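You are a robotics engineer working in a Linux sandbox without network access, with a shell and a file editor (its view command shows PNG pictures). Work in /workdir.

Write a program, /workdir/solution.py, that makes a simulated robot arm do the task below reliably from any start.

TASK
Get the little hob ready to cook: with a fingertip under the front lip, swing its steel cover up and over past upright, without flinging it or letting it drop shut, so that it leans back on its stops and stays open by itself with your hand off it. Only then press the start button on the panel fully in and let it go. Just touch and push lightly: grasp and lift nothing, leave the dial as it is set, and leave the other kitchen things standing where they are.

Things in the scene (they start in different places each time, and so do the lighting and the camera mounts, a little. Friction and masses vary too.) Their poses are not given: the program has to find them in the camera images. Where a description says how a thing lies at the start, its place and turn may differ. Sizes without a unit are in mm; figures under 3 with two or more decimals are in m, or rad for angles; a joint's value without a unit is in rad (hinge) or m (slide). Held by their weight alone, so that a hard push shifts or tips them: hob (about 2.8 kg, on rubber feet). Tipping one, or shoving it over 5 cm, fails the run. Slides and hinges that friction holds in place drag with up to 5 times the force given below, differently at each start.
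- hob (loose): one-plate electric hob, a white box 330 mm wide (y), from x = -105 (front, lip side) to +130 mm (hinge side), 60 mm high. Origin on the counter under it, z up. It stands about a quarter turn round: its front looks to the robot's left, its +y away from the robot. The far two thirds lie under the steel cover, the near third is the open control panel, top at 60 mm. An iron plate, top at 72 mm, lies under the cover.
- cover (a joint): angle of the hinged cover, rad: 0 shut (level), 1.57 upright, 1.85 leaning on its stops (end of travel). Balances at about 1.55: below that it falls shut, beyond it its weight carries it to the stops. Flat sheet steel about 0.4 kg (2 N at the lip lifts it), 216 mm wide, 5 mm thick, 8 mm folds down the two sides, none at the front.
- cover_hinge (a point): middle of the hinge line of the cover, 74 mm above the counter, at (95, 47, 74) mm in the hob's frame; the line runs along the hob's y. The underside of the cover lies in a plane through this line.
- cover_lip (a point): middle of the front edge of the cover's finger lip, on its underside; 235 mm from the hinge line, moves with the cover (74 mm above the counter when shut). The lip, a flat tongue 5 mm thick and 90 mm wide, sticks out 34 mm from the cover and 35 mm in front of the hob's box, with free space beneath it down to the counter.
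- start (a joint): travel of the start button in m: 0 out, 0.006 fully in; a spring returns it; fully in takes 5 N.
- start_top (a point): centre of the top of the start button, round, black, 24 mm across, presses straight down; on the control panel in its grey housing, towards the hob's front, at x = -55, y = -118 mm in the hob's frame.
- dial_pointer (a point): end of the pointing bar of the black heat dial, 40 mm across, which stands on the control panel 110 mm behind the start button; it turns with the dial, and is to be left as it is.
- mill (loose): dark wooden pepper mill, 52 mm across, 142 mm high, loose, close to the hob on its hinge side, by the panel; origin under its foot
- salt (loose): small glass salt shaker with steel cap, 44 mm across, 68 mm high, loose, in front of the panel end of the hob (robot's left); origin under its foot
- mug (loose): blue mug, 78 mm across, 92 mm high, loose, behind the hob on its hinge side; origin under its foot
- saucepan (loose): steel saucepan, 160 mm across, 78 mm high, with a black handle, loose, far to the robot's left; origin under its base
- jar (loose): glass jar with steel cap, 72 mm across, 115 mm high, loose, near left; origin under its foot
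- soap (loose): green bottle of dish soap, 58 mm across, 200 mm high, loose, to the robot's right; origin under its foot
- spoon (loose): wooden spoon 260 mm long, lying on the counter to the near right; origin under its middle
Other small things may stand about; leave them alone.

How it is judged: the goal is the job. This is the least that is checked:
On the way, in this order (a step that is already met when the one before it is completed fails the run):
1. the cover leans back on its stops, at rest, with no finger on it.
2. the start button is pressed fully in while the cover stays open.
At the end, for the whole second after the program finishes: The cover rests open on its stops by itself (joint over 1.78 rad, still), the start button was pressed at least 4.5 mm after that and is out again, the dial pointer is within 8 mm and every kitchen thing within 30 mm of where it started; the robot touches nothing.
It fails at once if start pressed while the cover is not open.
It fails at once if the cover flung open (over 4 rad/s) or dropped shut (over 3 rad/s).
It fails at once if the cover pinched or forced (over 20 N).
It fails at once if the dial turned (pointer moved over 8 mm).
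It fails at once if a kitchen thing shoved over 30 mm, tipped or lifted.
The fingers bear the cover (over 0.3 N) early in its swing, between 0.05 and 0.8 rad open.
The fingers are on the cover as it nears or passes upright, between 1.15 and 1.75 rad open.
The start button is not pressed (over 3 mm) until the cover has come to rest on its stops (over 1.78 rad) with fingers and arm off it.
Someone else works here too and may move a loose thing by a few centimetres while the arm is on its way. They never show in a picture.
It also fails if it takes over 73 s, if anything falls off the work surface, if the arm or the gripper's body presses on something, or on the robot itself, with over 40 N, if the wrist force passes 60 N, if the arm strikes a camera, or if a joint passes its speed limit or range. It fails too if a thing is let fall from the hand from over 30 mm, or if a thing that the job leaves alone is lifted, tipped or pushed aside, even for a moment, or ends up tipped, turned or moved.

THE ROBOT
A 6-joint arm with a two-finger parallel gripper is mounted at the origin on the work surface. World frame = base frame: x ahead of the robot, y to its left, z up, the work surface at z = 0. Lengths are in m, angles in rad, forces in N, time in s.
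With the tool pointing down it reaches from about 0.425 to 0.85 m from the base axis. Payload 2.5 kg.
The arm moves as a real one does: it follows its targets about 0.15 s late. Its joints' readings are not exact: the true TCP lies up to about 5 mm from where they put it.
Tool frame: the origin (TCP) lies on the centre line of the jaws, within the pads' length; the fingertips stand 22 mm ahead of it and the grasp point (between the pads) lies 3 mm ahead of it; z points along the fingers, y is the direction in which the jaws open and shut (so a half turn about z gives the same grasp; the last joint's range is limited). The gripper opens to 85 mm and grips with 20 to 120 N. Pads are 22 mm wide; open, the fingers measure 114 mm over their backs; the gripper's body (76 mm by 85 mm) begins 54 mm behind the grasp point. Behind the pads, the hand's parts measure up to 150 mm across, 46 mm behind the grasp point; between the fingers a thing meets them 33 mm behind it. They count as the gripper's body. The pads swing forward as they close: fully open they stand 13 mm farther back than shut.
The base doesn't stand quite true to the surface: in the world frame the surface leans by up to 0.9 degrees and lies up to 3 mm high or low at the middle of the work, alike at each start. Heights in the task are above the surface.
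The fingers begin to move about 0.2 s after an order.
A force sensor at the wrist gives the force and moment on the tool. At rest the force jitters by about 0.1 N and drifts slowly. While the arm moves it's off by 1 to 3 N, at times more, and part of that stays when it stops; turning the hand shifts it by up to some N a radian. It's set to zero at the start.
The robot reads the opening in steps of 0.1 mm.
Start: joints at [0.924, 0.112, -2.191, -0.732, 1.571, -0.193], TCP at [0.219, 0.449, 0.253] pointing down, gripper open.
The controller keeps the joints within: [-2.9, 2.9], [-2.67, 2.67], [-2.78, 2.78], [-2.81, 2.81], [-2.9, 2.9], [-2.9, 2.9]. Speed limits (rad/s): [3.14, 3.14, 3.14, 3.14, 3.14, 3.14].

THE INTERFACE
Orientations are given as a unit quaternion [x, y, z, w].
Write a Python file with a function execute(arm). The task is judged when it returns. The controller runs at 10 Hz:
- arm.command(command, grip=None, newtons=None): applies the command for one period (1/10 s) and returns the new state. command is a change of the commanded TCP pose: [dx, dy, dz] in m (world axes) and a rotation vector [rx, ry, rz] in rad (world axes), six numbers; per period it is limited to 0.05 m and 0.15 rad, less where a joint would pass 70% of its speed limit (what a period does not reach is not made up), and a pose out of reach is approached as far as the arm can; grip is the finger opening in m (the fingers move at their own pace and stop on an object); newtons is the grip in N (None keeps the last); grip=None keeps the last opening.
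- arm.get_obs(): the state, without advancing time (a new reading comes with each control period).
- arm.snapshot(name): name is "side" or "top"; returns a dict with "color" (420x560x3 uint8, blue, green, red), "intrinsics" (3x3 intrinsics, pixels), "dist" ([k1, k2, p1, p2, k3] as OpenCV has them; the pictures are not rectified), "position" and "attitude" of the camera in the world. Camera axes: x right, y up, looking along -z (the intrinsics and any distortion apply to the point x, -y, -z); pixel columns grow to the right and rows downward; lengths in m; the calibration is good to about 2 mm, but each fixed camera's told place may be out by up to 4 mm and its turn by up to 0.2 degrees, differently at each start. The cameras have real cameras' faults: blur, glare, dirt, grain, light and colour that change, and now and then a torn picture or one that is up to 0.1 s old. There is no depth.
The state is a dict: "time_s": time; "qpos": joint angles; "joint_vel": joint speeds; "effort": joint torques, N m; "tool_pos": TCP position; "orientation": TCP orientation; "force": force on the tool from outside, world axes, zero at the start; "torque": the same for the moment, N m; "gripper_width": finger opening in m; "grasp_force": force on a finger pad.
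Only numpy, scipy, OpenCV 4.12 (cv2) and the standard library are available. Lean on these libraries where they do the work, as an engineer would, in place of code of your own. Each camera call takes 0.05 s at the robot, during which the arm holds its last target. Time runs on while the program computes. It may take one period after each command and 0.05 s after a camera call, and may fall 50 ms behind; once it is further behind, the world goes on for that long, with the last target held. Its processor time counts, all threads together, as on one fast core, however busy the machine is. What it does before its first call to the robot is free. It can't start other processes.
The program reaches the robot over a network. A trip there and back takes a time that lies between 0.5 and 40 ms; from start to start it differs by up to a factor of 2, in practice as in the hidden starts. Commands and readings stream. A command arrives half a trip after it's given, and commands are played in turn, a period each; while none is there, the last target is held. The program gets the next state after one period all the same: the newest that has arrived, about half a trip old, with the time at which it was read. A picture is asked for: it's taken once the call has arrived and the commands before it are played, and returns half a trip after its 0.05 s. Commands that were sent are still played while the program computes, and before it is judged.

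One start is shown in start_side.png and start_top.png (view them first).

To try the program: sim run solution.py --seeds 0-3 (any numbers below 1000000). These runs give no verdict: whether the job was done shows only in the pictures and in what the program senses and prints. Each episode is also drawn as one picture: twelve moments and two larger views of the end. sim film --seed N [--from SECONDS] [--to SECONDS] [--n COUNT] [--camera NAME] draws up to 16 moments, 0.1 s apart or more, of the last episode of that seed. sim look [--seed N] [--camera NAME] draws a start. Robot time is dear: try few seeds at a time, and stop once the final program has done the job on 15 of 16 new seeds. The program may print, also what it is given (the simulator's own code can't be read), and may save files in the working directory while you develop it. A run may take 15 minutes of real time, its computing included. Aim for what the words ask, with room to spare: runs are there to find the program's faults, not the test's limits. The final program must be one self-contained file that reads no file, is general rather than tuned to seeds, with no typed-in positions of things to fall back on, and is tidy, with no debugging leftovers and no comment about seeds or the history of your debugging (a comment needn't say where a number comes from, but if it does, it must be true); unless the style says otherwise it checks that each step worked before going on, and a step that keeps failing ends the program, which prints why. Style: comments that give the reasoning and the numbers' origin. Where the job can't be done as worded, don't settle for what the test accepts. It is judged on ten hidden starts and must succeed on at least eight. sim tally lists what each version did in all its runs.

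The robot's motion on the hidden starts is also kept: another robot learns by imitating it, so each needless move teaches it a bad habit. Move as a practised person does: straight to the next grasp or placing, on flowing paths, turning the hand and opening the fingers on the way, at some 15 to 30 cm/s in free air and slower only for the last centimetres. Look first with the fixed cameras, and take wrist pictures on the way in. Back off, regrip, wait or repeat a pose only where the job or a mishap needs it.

View /workdir/start_side.png

View /workdir/start_top.png

```bash
cd /workdir; ls -la; sim --help; sim run --help; sim look --help; sim film --help; nproc; python3 -V
```

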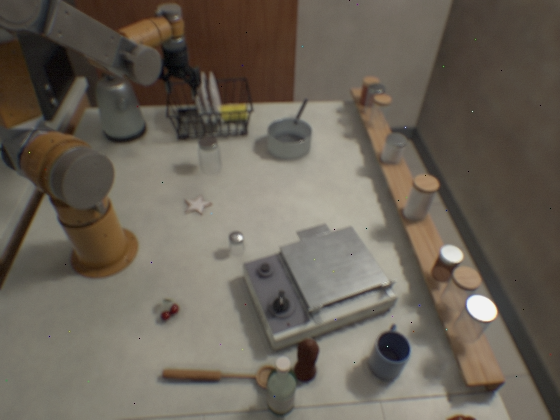

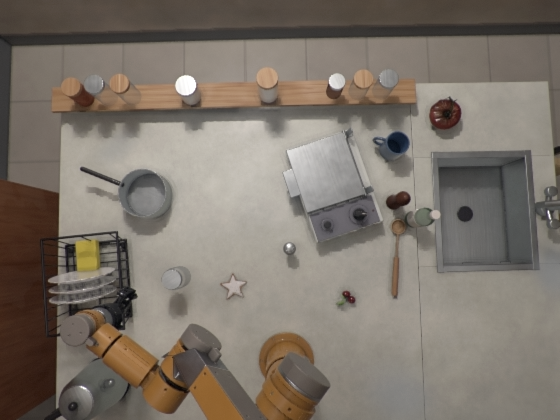

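```text
total 572
drwxr-xr-x  3 agent agent   4096 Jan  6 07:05 .
drwxr-xr-x 23 root  root    4096 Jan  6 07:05 ..
drwxr-xr-x  2 agent agent   4096 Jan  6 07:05 pics
-rw-r--r--  1 agent agent 295716 Jan  1  1970 start_side.png
-rw-r--r--  1 agent agent 273855 Jan  1  1970 start_top.png
usage: sim [-h] {run,look,film,tally} ...

positional arguments:
  {run,look,film,tally}

options:
  -h, --help            show this help message and exit
usage: sim run [-h] [--seeds SEEDS] [--film] program

positional arguments:
  program

options:
  -h, --help     show this help message and exit
  --seeds SEEDS
  --film
usage: sim look [-h] [--seed SEED] [--camera CAMERA]

options:
  -h, --help       show this help message and exit
  --seed SEED
  --camera CAMERA
usage: sim film [-h] [--seed SEED] [--from START] [--to STOP] [--n N]
                [--camera CAMERA]

options:
  -h, --help       show this help message and exit
  --seed SEED
  --from START
  --to STOP
  --n N
  --camera CAMERA
4
Python 3.13.15
```

```bash
cd /workdir; mkdir -p dev; cat > dev/grab.py <<'E'
import numpy as np, pickle, os, time
def execute(arm):
    o=arm.get_obs(); print(o)
    d={'obs':o,'top':[],'side':[]}
    for i in range(3):
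        for n in ('top','side'): d[n].append(arm.snapshot(n))
    for n in ('top','side'): print({k:v for k,v in d[n][0].items() if k!='color'})
    pickle.dump(d,open('/workdir/dev/g_%d.pkl'%(time.time_ns()),'wb'))
E
time sim run dev/grab.py --seeds 0-1; ls -la . dev pics; sim tally
```

```bash
cd /workdir; python3 -c "
import cv2,numpy as np
a=cv2.imread('start_top.png')[110:280,250:440];b=cv2.imread('start_side.png')[200:370,220:410]
cv2.imwrite('dev/z.png',np.hstack([cv2.resize(x,None,fx=4.5,fy=4.5,interpolation=cv2.INTER_CUBIC) for x in (a,b)]))"
```

View /workdir/dev/z.png

```text
seed 0: ran (1.62 s)
  peaks (forces smoothed over 0.04 s; joint_speed as a share of its limit): {'wrist_N': 0.02, 'joint_speed': 0.0}
  printed:
    {'time_s': 0.0, 'qpos': array([ 0.92451232,  0.11644021, -2.19107619, -0.72717008,  1.57078891,
           -0.19250389]), 'joint_vel': array([ 4.32705898e-04, -4.58000492e-04, -1.34287188e-03, -1.70380389e-03,
           -9.65080829e-04, -5.20479545e-05]), 'effort': array([-5.33160640e-02, -2.57137476e+01,  2.22771262e+01, -5.81327978e+00,
            6.51488551e-03,  1.93427921e-03]), 'tool_pos': array([0.21839824, 0.44835757, 0.24982442]), 'orientation': array([ 0.84803696,  0.52991557, -0.00445738,  0.00171236]), 'force': array([0., 0., 0.]), 'torque': array([-4.99191770e-05, -7.02378768e-04,  4.24876221e-04]), 'grasp_force': 0.0, 'gripper_width': 0.085392}
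    {'intrinsics': array([[381.28125,   0.     , 281.46875],
           [  0.     , 380.2575 , 217.27875],
           [  0.     ,   0.     ,   1.     ]]), 'dist': array([-0.05182,  0.05373,  0.00024,  0.00125, -0.01751]), 'position': array([0.40189596, 0.02373695, 1.28795891]), 'attitude': array([-0.02150321,  0.02783508,  0.70864806, -0.70468486])}
    {'intrinsics': array([[405.22416667,   0.        , 279.68083333],
           [  0.        , 405.04916667, 214.365     ],
           [  0.        ,   0.        ,   1.        ]]), 'dist': array([-7.390e-03, -5.318e-02, -5.800e-04,  2.000e-05,  3.621e-02]), 'position': array([ 0.41914573, -0.76904074,  0.90783011]), 'attitude': array([ 0.37022693, -0.01760777, -0.03844819,  0.9279783 ])}
seed 1: ran (1.62 s)
  peaks (forces smoothed over 0.04 s; joint_speed as a share of its limit): {'wrist_N': 0.02, 'joint_speed': 0.0}
  printed:
    {'time_s': 0.0, 'qpos': array([ 0.92451414,  0.11644188, -2.19107873, -0.72717189,  1.57078943,
           -0.19249907]), 'joint_vel': array([-0.00048584,  0.00018951, -0.00114696, -0.00120626,  0.00159094,
            0.00110694]), 'effort': array([-5.22650024e-02, -2.57201033e+01,  2.22795250e+01, -5.81255998e+00,
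            1.18708616e-02,  4.50909270e-03]), 'tool_pos': array([0.21839687, 0.44835741, 0.24982287]), 'orientation': array([ 0.84803775,  0.52991429, -0.00445858,  0.00171257]), 'force': array([0., 0., 0.]), 'torque': array([0.00814097, 0.005427  , 0.00306761]), 'grasp_force': 0.0, 'gripper_width': 0.085392}
    {'intrinsics': array([[381.28125,   0.     , 281.46875],
           [  0.     , 380.2575 , 217.27875],
           [  0.     ,   0.     ,   1.     ]]), 'dist': array([-0.05182,  0.05373,  0.00024,  0.00125, -0.01751]), 'position': array([0.38693976, 0.03370581, 1.31059071]), 'attitude': array([-0.02568802,  0.03008256,  0.71357945, -0.6994566 ])}
    {'intrinsics': array([[405.22416667,   0.        , 279.68083333],
           [  0.        , 405.04916667, 214.365     ],
           [  0.        ,   0.        ,   1.        ]]), 'dist': array([-7.390e-03, -5.318e-02, -5.800e-04,  2.000e-05,  3.621e-02]), 'position': array([ 0.41870423, -0.75440952,  0.92191223]), 'attitude': array([ 0.36561147, -0.00993205, -0.05479579,  0.92910012])}
2 run
.:
total 576
drwxr-xr-x  4 agent agent   4096 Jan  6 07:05 .
drwxr-xr-x 23 root  root    4096 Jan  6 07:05 ..
drwxr-xr-x  2 agent agent   4096 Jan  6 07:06 dev
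drwxr-xr-x  2 agent agent   4096 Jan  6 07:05 pics
-rw-r--r--  1 agent agent 295716 Jan  1  1970 start_side.png
-rw-r--r--  1 agent agent 273855 Jan  1  1970 start_top.png

dev:
total 8292
drwxr-xr-x 2 agent agent    4096 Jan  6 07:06 .
drwxr-xr-x 4 agent agent    4096 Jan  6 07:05 ..
-rw-r--r-- 1 agent agent 4236535 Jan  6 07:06 g_1799219164138616273.pkl
-rw-r--r-- 1 agent agent 4236535 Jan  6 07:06 g_1799219164892727205.pkl
-rw-r--r-- 1 agent agent     359 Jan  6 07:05 grab.py

pics:
total 8
drwxr-xr-x 2 agent agent 4096 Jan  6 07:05 .
drwxr-xr-x 4 agent agent 4096 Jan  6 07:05 ..
version 1, dev/grab.py: 2 runs, on seeds 0-1; peak wrist force 0 N, highest fall 0 mm, largest shift of a thing to be left alone 0 mm
The program as it stands hasn't run.

real	0m29.092s
user	0m0.041s
sys	0m0.026s
```

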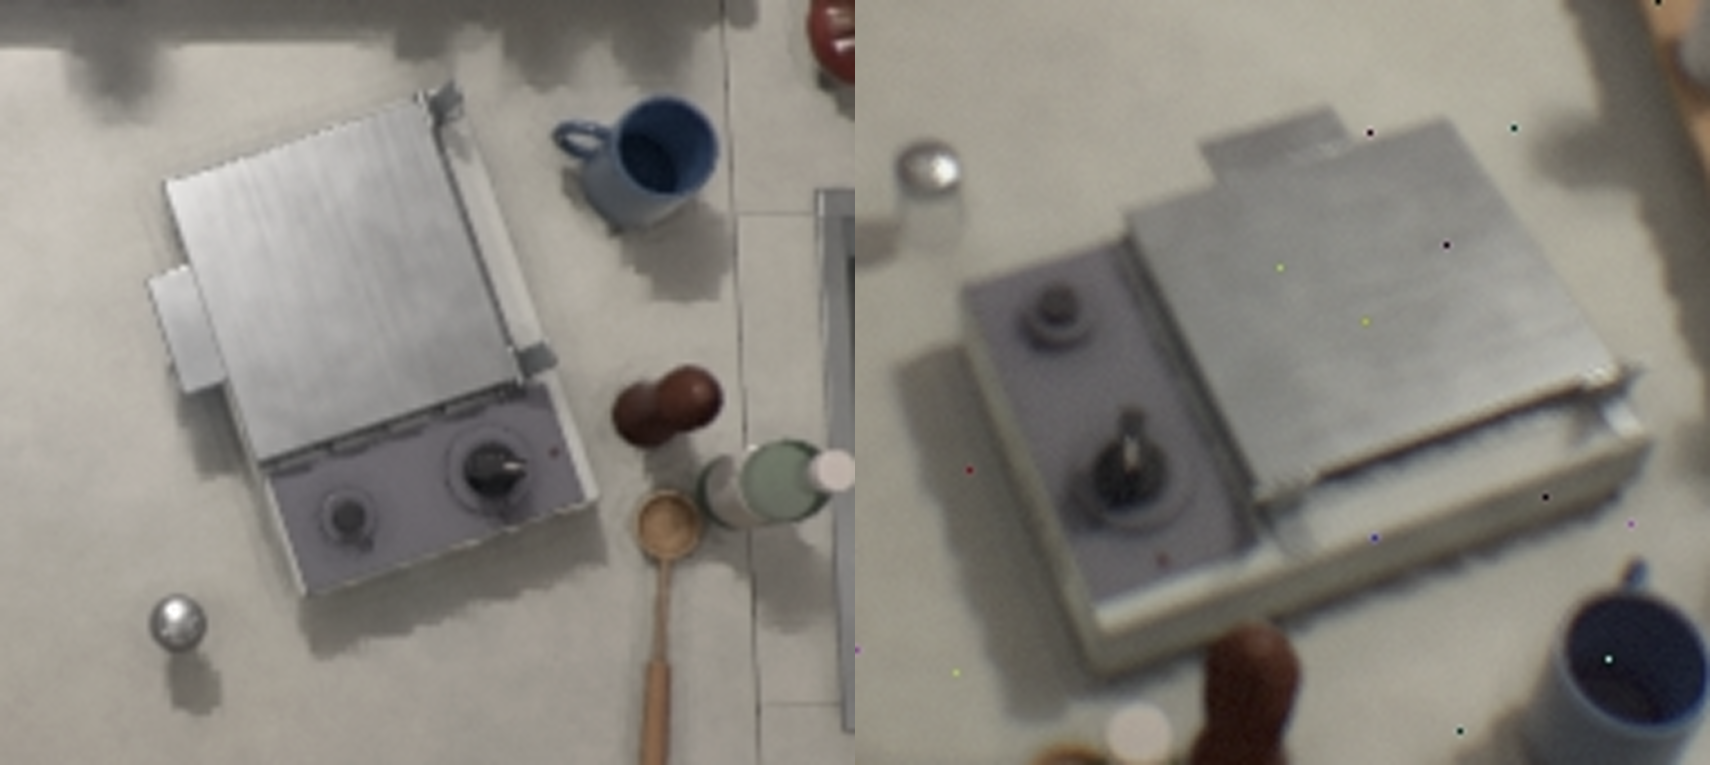

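```bash
cd /workdir; sed -i 's/; print(o)//; /for n in (.top.,.side.): print/d; s/range(3)/range(2)/' dev/grab.py; sim run dev/grab.py --seeds 2-11 | tail -3; cat > dev/mont.py <<'E'
import pickle,glob,cv2,numpy as np
fs=sorted(glob.glob('dev/g_*.pkl'))
for n in('top','side'):
    ims=[pickle.load(open(f,'rb'))[n][0]['color'] for f in fs]
    cv2.imwrite(f'dev/m_{n}.png',np.vstack([np.hstack(ims[i:i+3]) for i in range(0,12,3)]))
E
python3 dev/mont.py
```

View /workdir/dev/m_top.png

View /workdir/dev/m_side.png

```text
seed 11: ran (1.52 s)
  peaks (forces smoothed over 0.04 s; joint_speed as a share of its limit): {'wrist_N': 0.02, 'joint_speed': 0.0}
10 run
```

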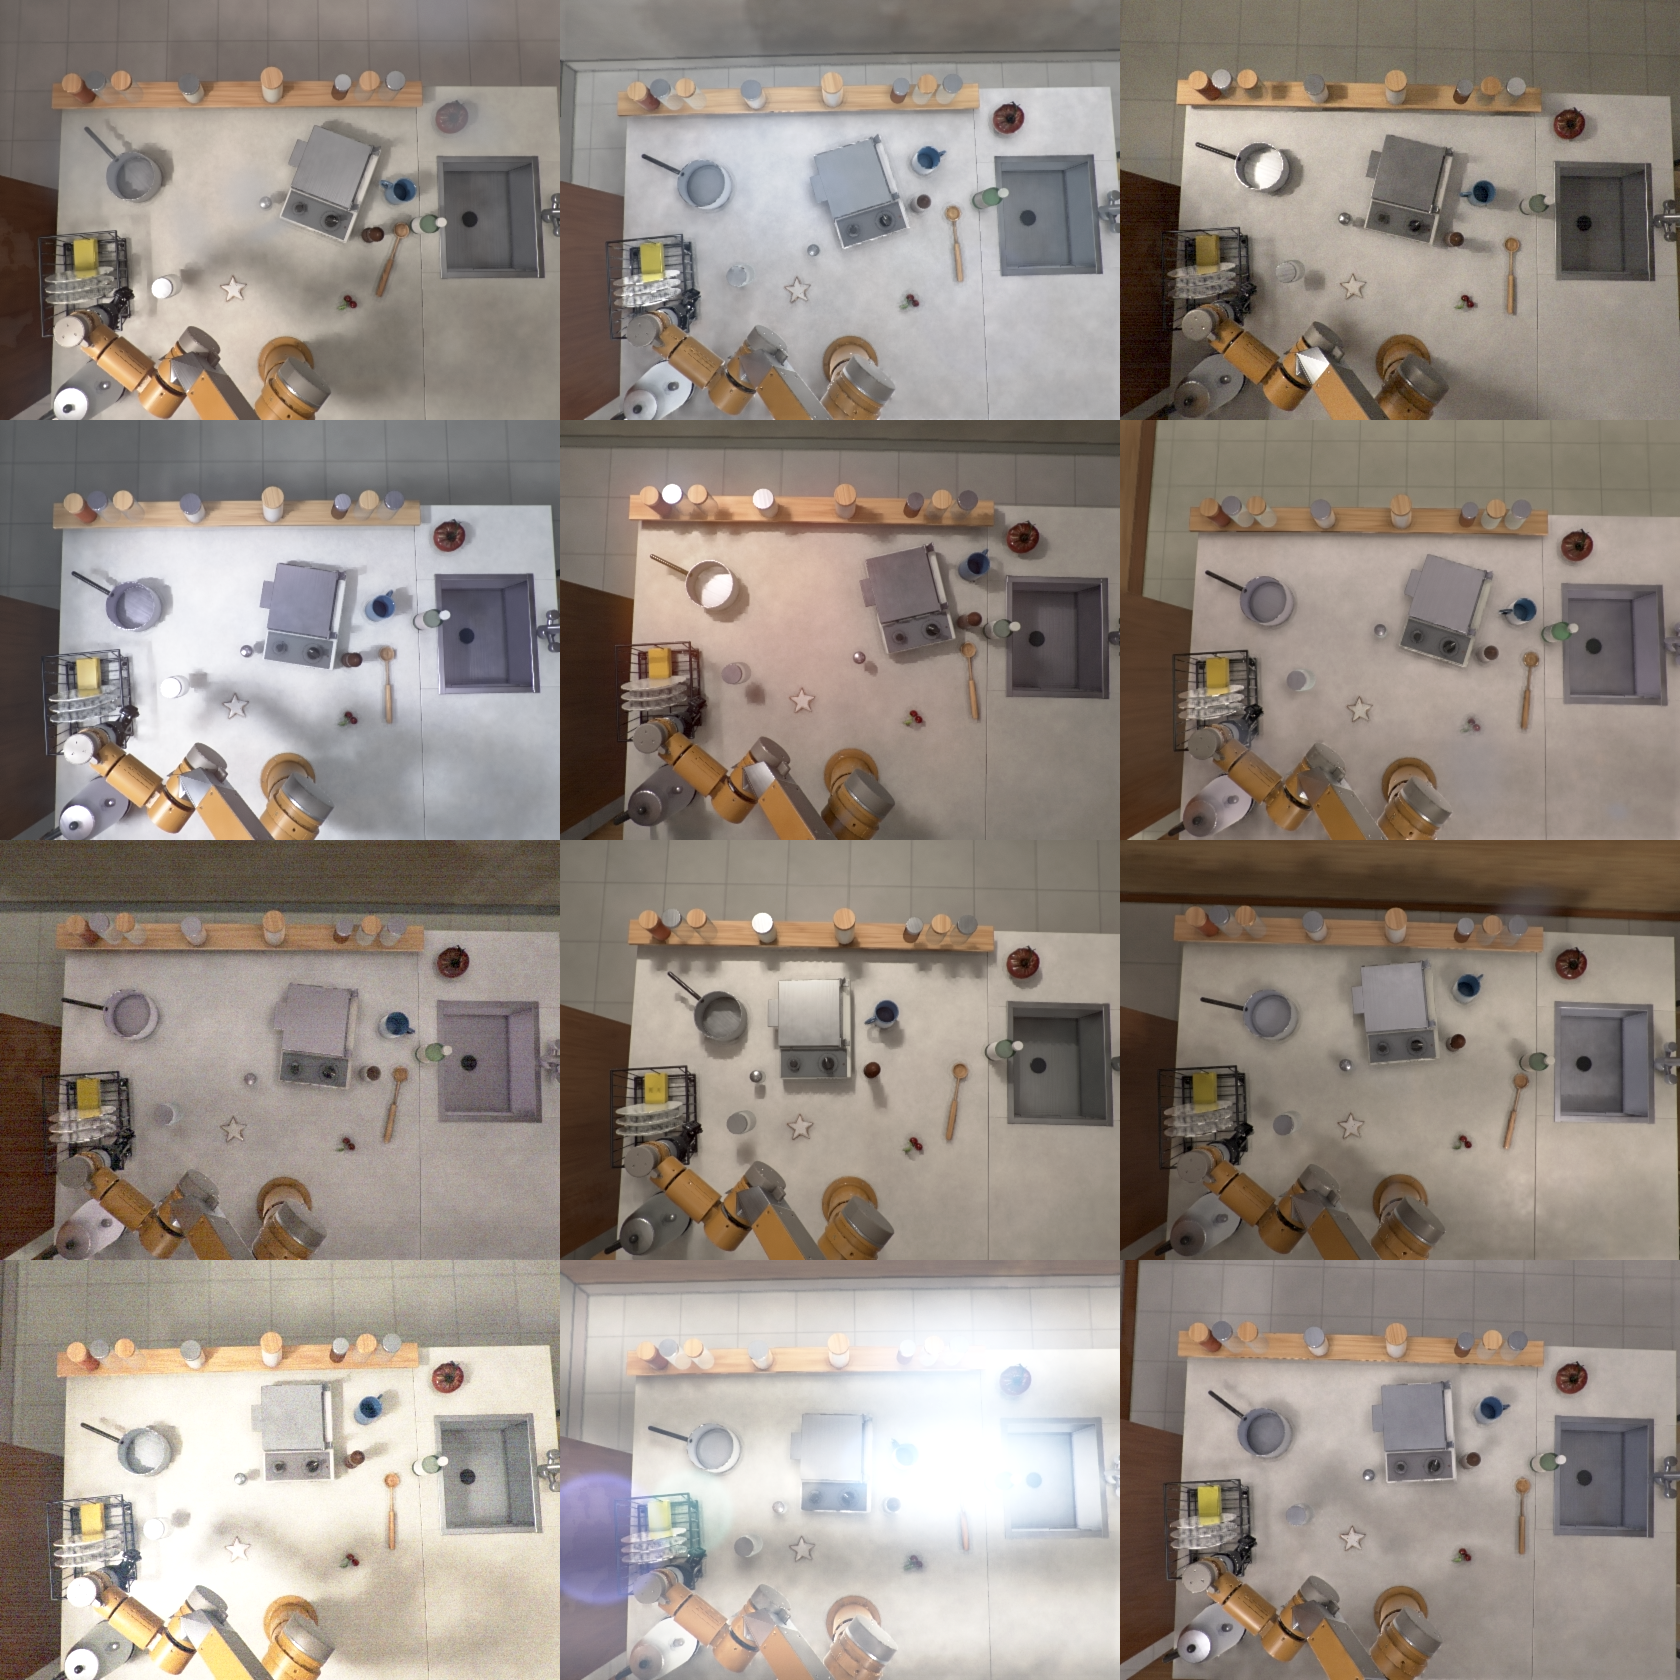

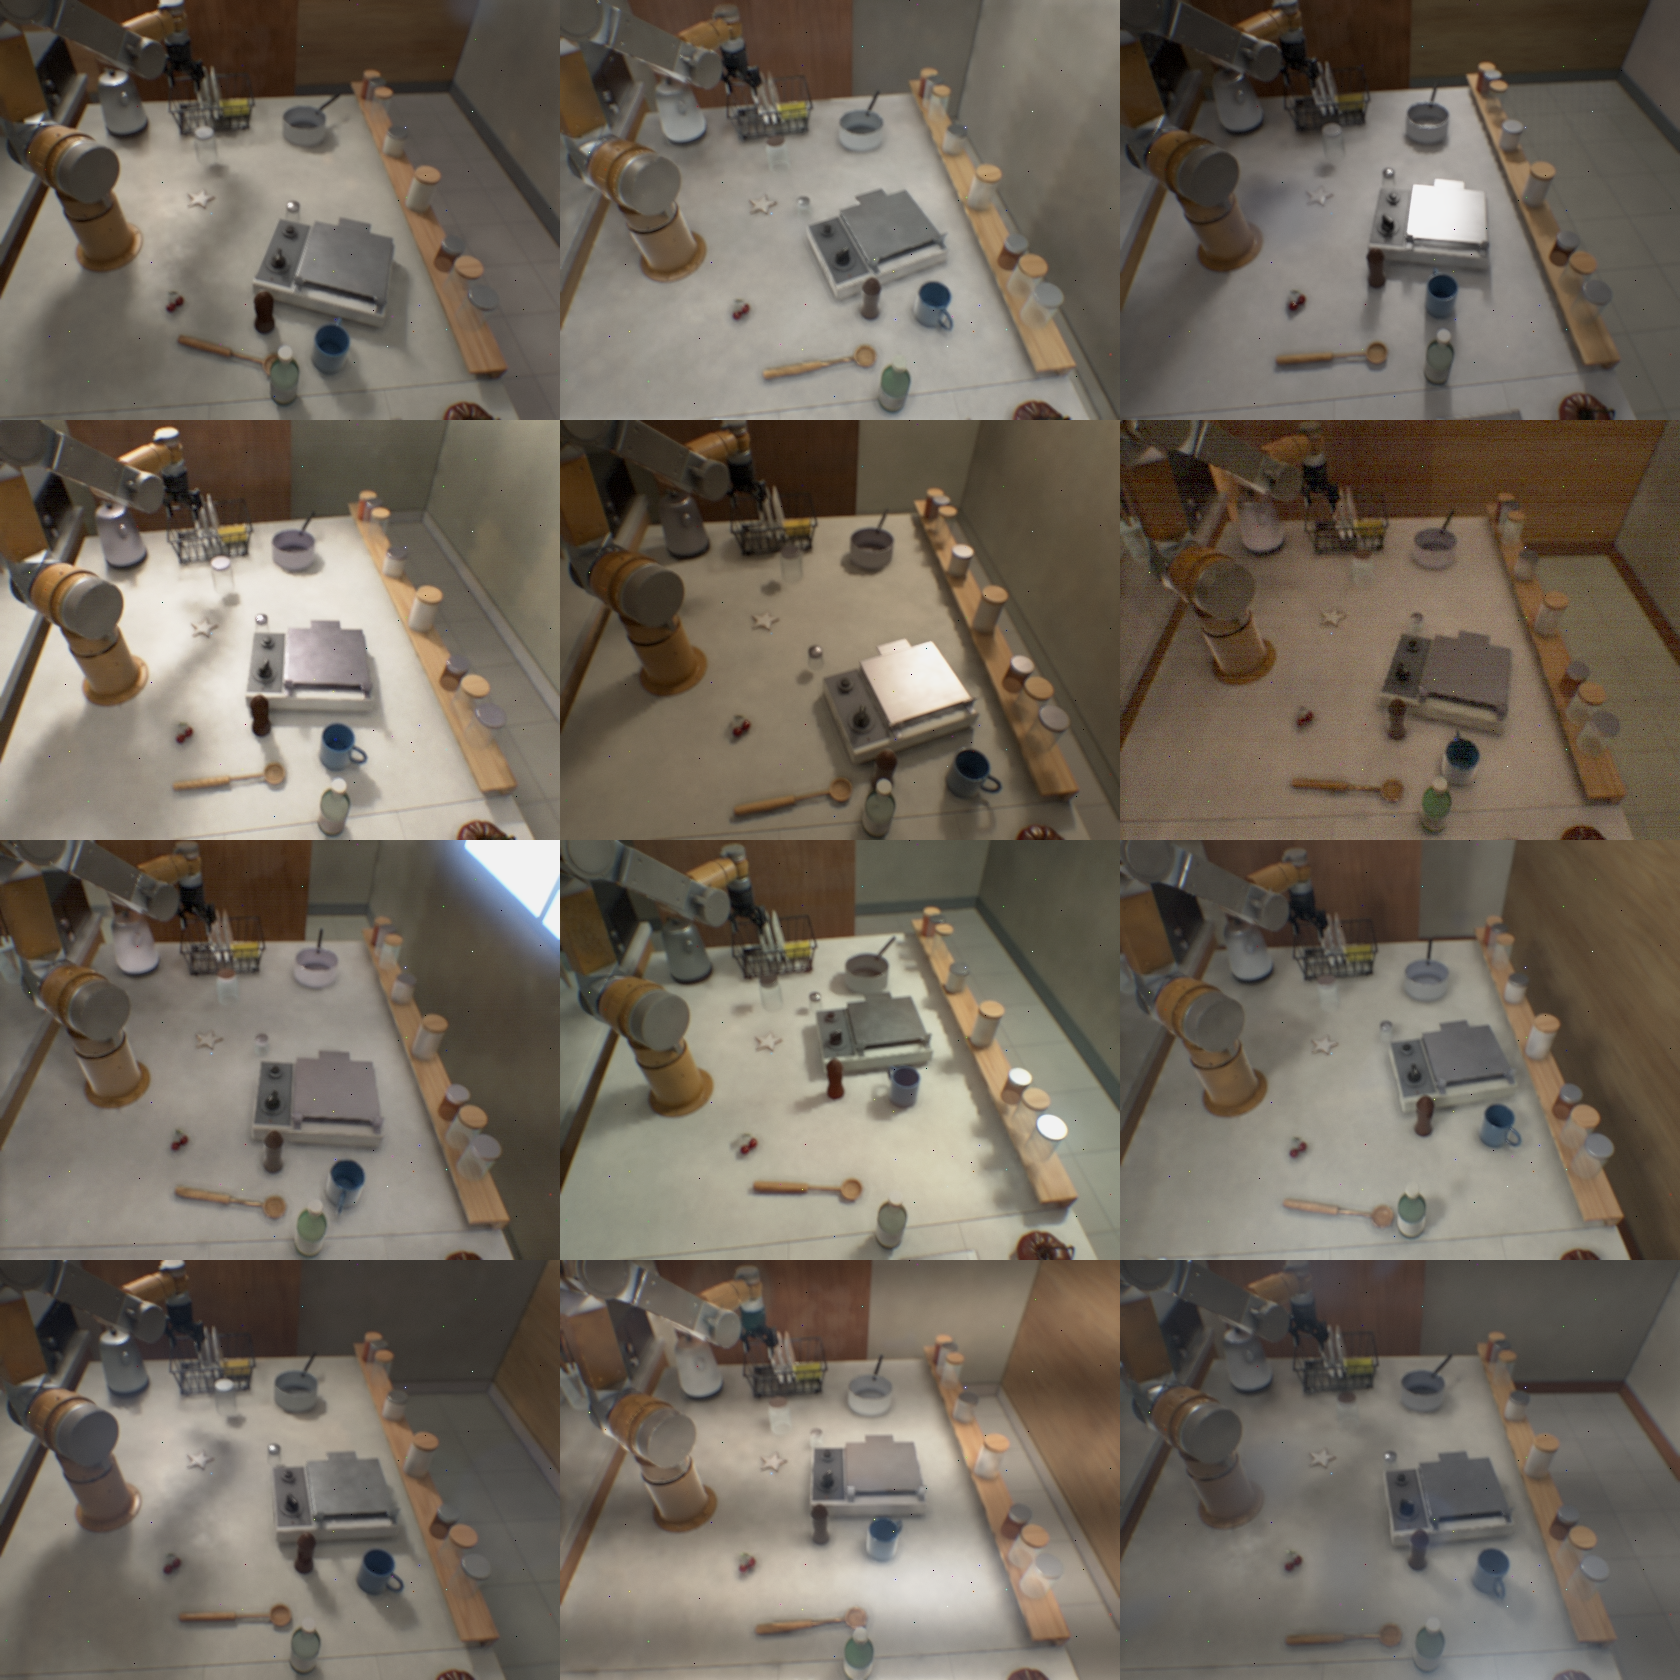

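```bash
cd /workdir; cat > dev/v0.py <<'E'
import pickle,glob,cv2,numpy as np,time
from scipy.spatial.transform import Rotation as R
def proj(s,P):
    c=(P-s['position'])@R.from_quat(s['attitude']).as_matrix()*[1,-1,-1]
    x,y=c[...,0]/c[...,2],c[...,1]/c[...,2];r=x*x+y*y;k1,k2,p1,p2,k3=s['dist'];g=1+r*(k1+r*(k2+r*k3));K=s['intrinsics']
    return np.stack([K[0,0]*(x*g+2*p1*x*y+p2*(r+2*x*x))+K[0,2],K[1,1]*(y*g+p1*(r+2*y*y)+2*p2*x*y)+K[1,2]],-1).astype(np.float32)
def w(p,Q):
    return Q@R.from_euler('z',p[2]).as_matrix().T+[p[0],p[1],0]
def ortho(s,p,z,res=.001,h=.2,img=None):
    a=np.arange(-h,h+1e-9,res);X,Y=np.meshgrid(a,-a)
    return cv2.remap(s['color'] if img is None else img,proj(s,w(p,np.stack([X,Y,X*0+z],-1))),None,cv2.INTER_CUBIC)
SEG=[(-106,-61,-106,2),(-106,92,-106,155),(-140,2,-140,92),(-140,2,-106,2),(-140,92,-106,92),(-106,155,0,155),(0,155,90,155),(-106,-61,0,-61),(0,-61,90,-61),(95,-50,95,47),(95,47,95,145)]
def pts():
    P=[];N=[]
    for a,b,c,d in SEG:
        t=np.linspace(.1,.9,8)[:,None];P.append(np.c_[(1-t)*[a,b]+t*[c,d],np.full(8,79)]/1e3);N.append([1,0,0] if a==c else [0,1,0])
    return np.array(P),np.array(N,float)
P,N=pts()
def score(s,g,p):
    W=lambda Q:cv2.remap(g,proj(s,w(p,Q)),None,cv2.INTER_LINEAR)
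    d=(W(P+.003*N[:,None])-W(P-.003*N[:,None])).mean(1)
    return np.sqrt(np.abs(d)).sum()
if __name__=='__main__':
    from scipy.optimize import minimize
    fs=sorted(glob.glob('dev/g_*.pkl'));out=[];poses=[]
    for f in fs:
        d=pickle.load(open(f,'rb'));s=d['top'][0]
        g=np.log(cv2.GaussianBlur(cv2.cvtColor(s['color'],6).astype(np.float32),(0,0),.7)+10)
        best=(0,)
        for yaw in np.radians(np.arange(-120,-59,3)):
            o=ortho(s,(.55,0,yaw),.079,.004,.44,g);gx=cv2.Sobel(o,-1,1,0);gy=cv2.Sobel(o,-1,0,1);S=0
            for a,b,c,e in SEG:
                m=cv2.blur(gx,(1,(e-b)//4)) if a==c else cv2.blur(gy,((c-a)//4,1))
                S=S+np.roll(np.minimum(np.abs(m),.8)**.5,(round((b+e)/8),-round((a+c)/8)),(0,1))
            S=S[55:-55,55:-55];i,j=np.unravel_index(S.argmax(),S.shape)
            if S.max()>best[0]: best=(S.max(),*w((.55,0,yaw),np.array([(j-55)*.004,-(i-55)*.004,0]))[:2],yaw)
        p=np.array(best[1:]);p=minimize(lambda q:-score(s,g,q),p,method='Nelder-Mead',options=dict(initial_simplex=p+np.vstack([[0,0,0],np.diag([.002,.002,.02])]))).x
        print(p.round(4),np.degrees(p[2])+90,np.hypot(*w(p,np.array([-.055,-.118,0]))[:2]));poses.append(p)
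        out.append([ortho(s,p,.079),ortho(s,p,.06),ortho(d['side'][0],p,.079),ortho(d['side'][0],p,.06)])
    pickle.dump(poses,open('dev/p0.pkl','wb'))
    out=np.array(out);m=out.mean(0).astype(np.uint8)
    m=[cv2.resize(x,None,fx=2,fy=2) for x in m]
    for x in m:
        for k in range(0,801,100): x[k,::6]=(0,0,255);x[::6,k]=(0,0,255)
    cv2.imwrite('dev/z.png',np.vstack([np.hstack(m[:2]),np.hstack(m[2:])]))
    cv2.imwrite('dev/z2.png',np.vstack([np.hstack(out[i:i+4,0]) for i in (0,4,8)]))
E
python3 dev/v0.py
```

View /workdir/dev/z.png

View /workdir/dev/z2.png

```text
[ 0.6073 -0.1354 -1.9422] -21.281611410774786 0.5189400617723532
[ 0.572  -0.0279 -1.2802] 16.652103019263407 0.4432617966676046
[ 0.5913 -0.0051 -1.7815] -12.071708054343816 0.49289438515953826
[ 0.5468 -0.0475 -1.746 ] -10.04128448994976 0.44101033049346494
[ 0.6017 -0.1703 -1.3204] 14.34804471701041 0.49585393535150446
[ 0.594  -0.1038 -1.8718] -17.244847663880833 0.49782673571407765
[ 0.5694 -0.098  -1.6518] -4.642046957525096 0.45746942684068503
[ 0.5779  0.1405 -1.5206] 2.873527972816973 0.4949728601397799
[ 0.6346  0.0275 -1.4602] 6.336745149435302 0.5158560596314316
[ 0.6465 -0.0238 -1.5707] 0.007266377347860953 0.5294243184351153
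[ 0.5427  0.0645 -1.601 ] -1.7279846157715326 0.44378740866071437
[ 0.6214 -0.0299 -1.4856] 4.883711182418224 0.4993200557088405
```

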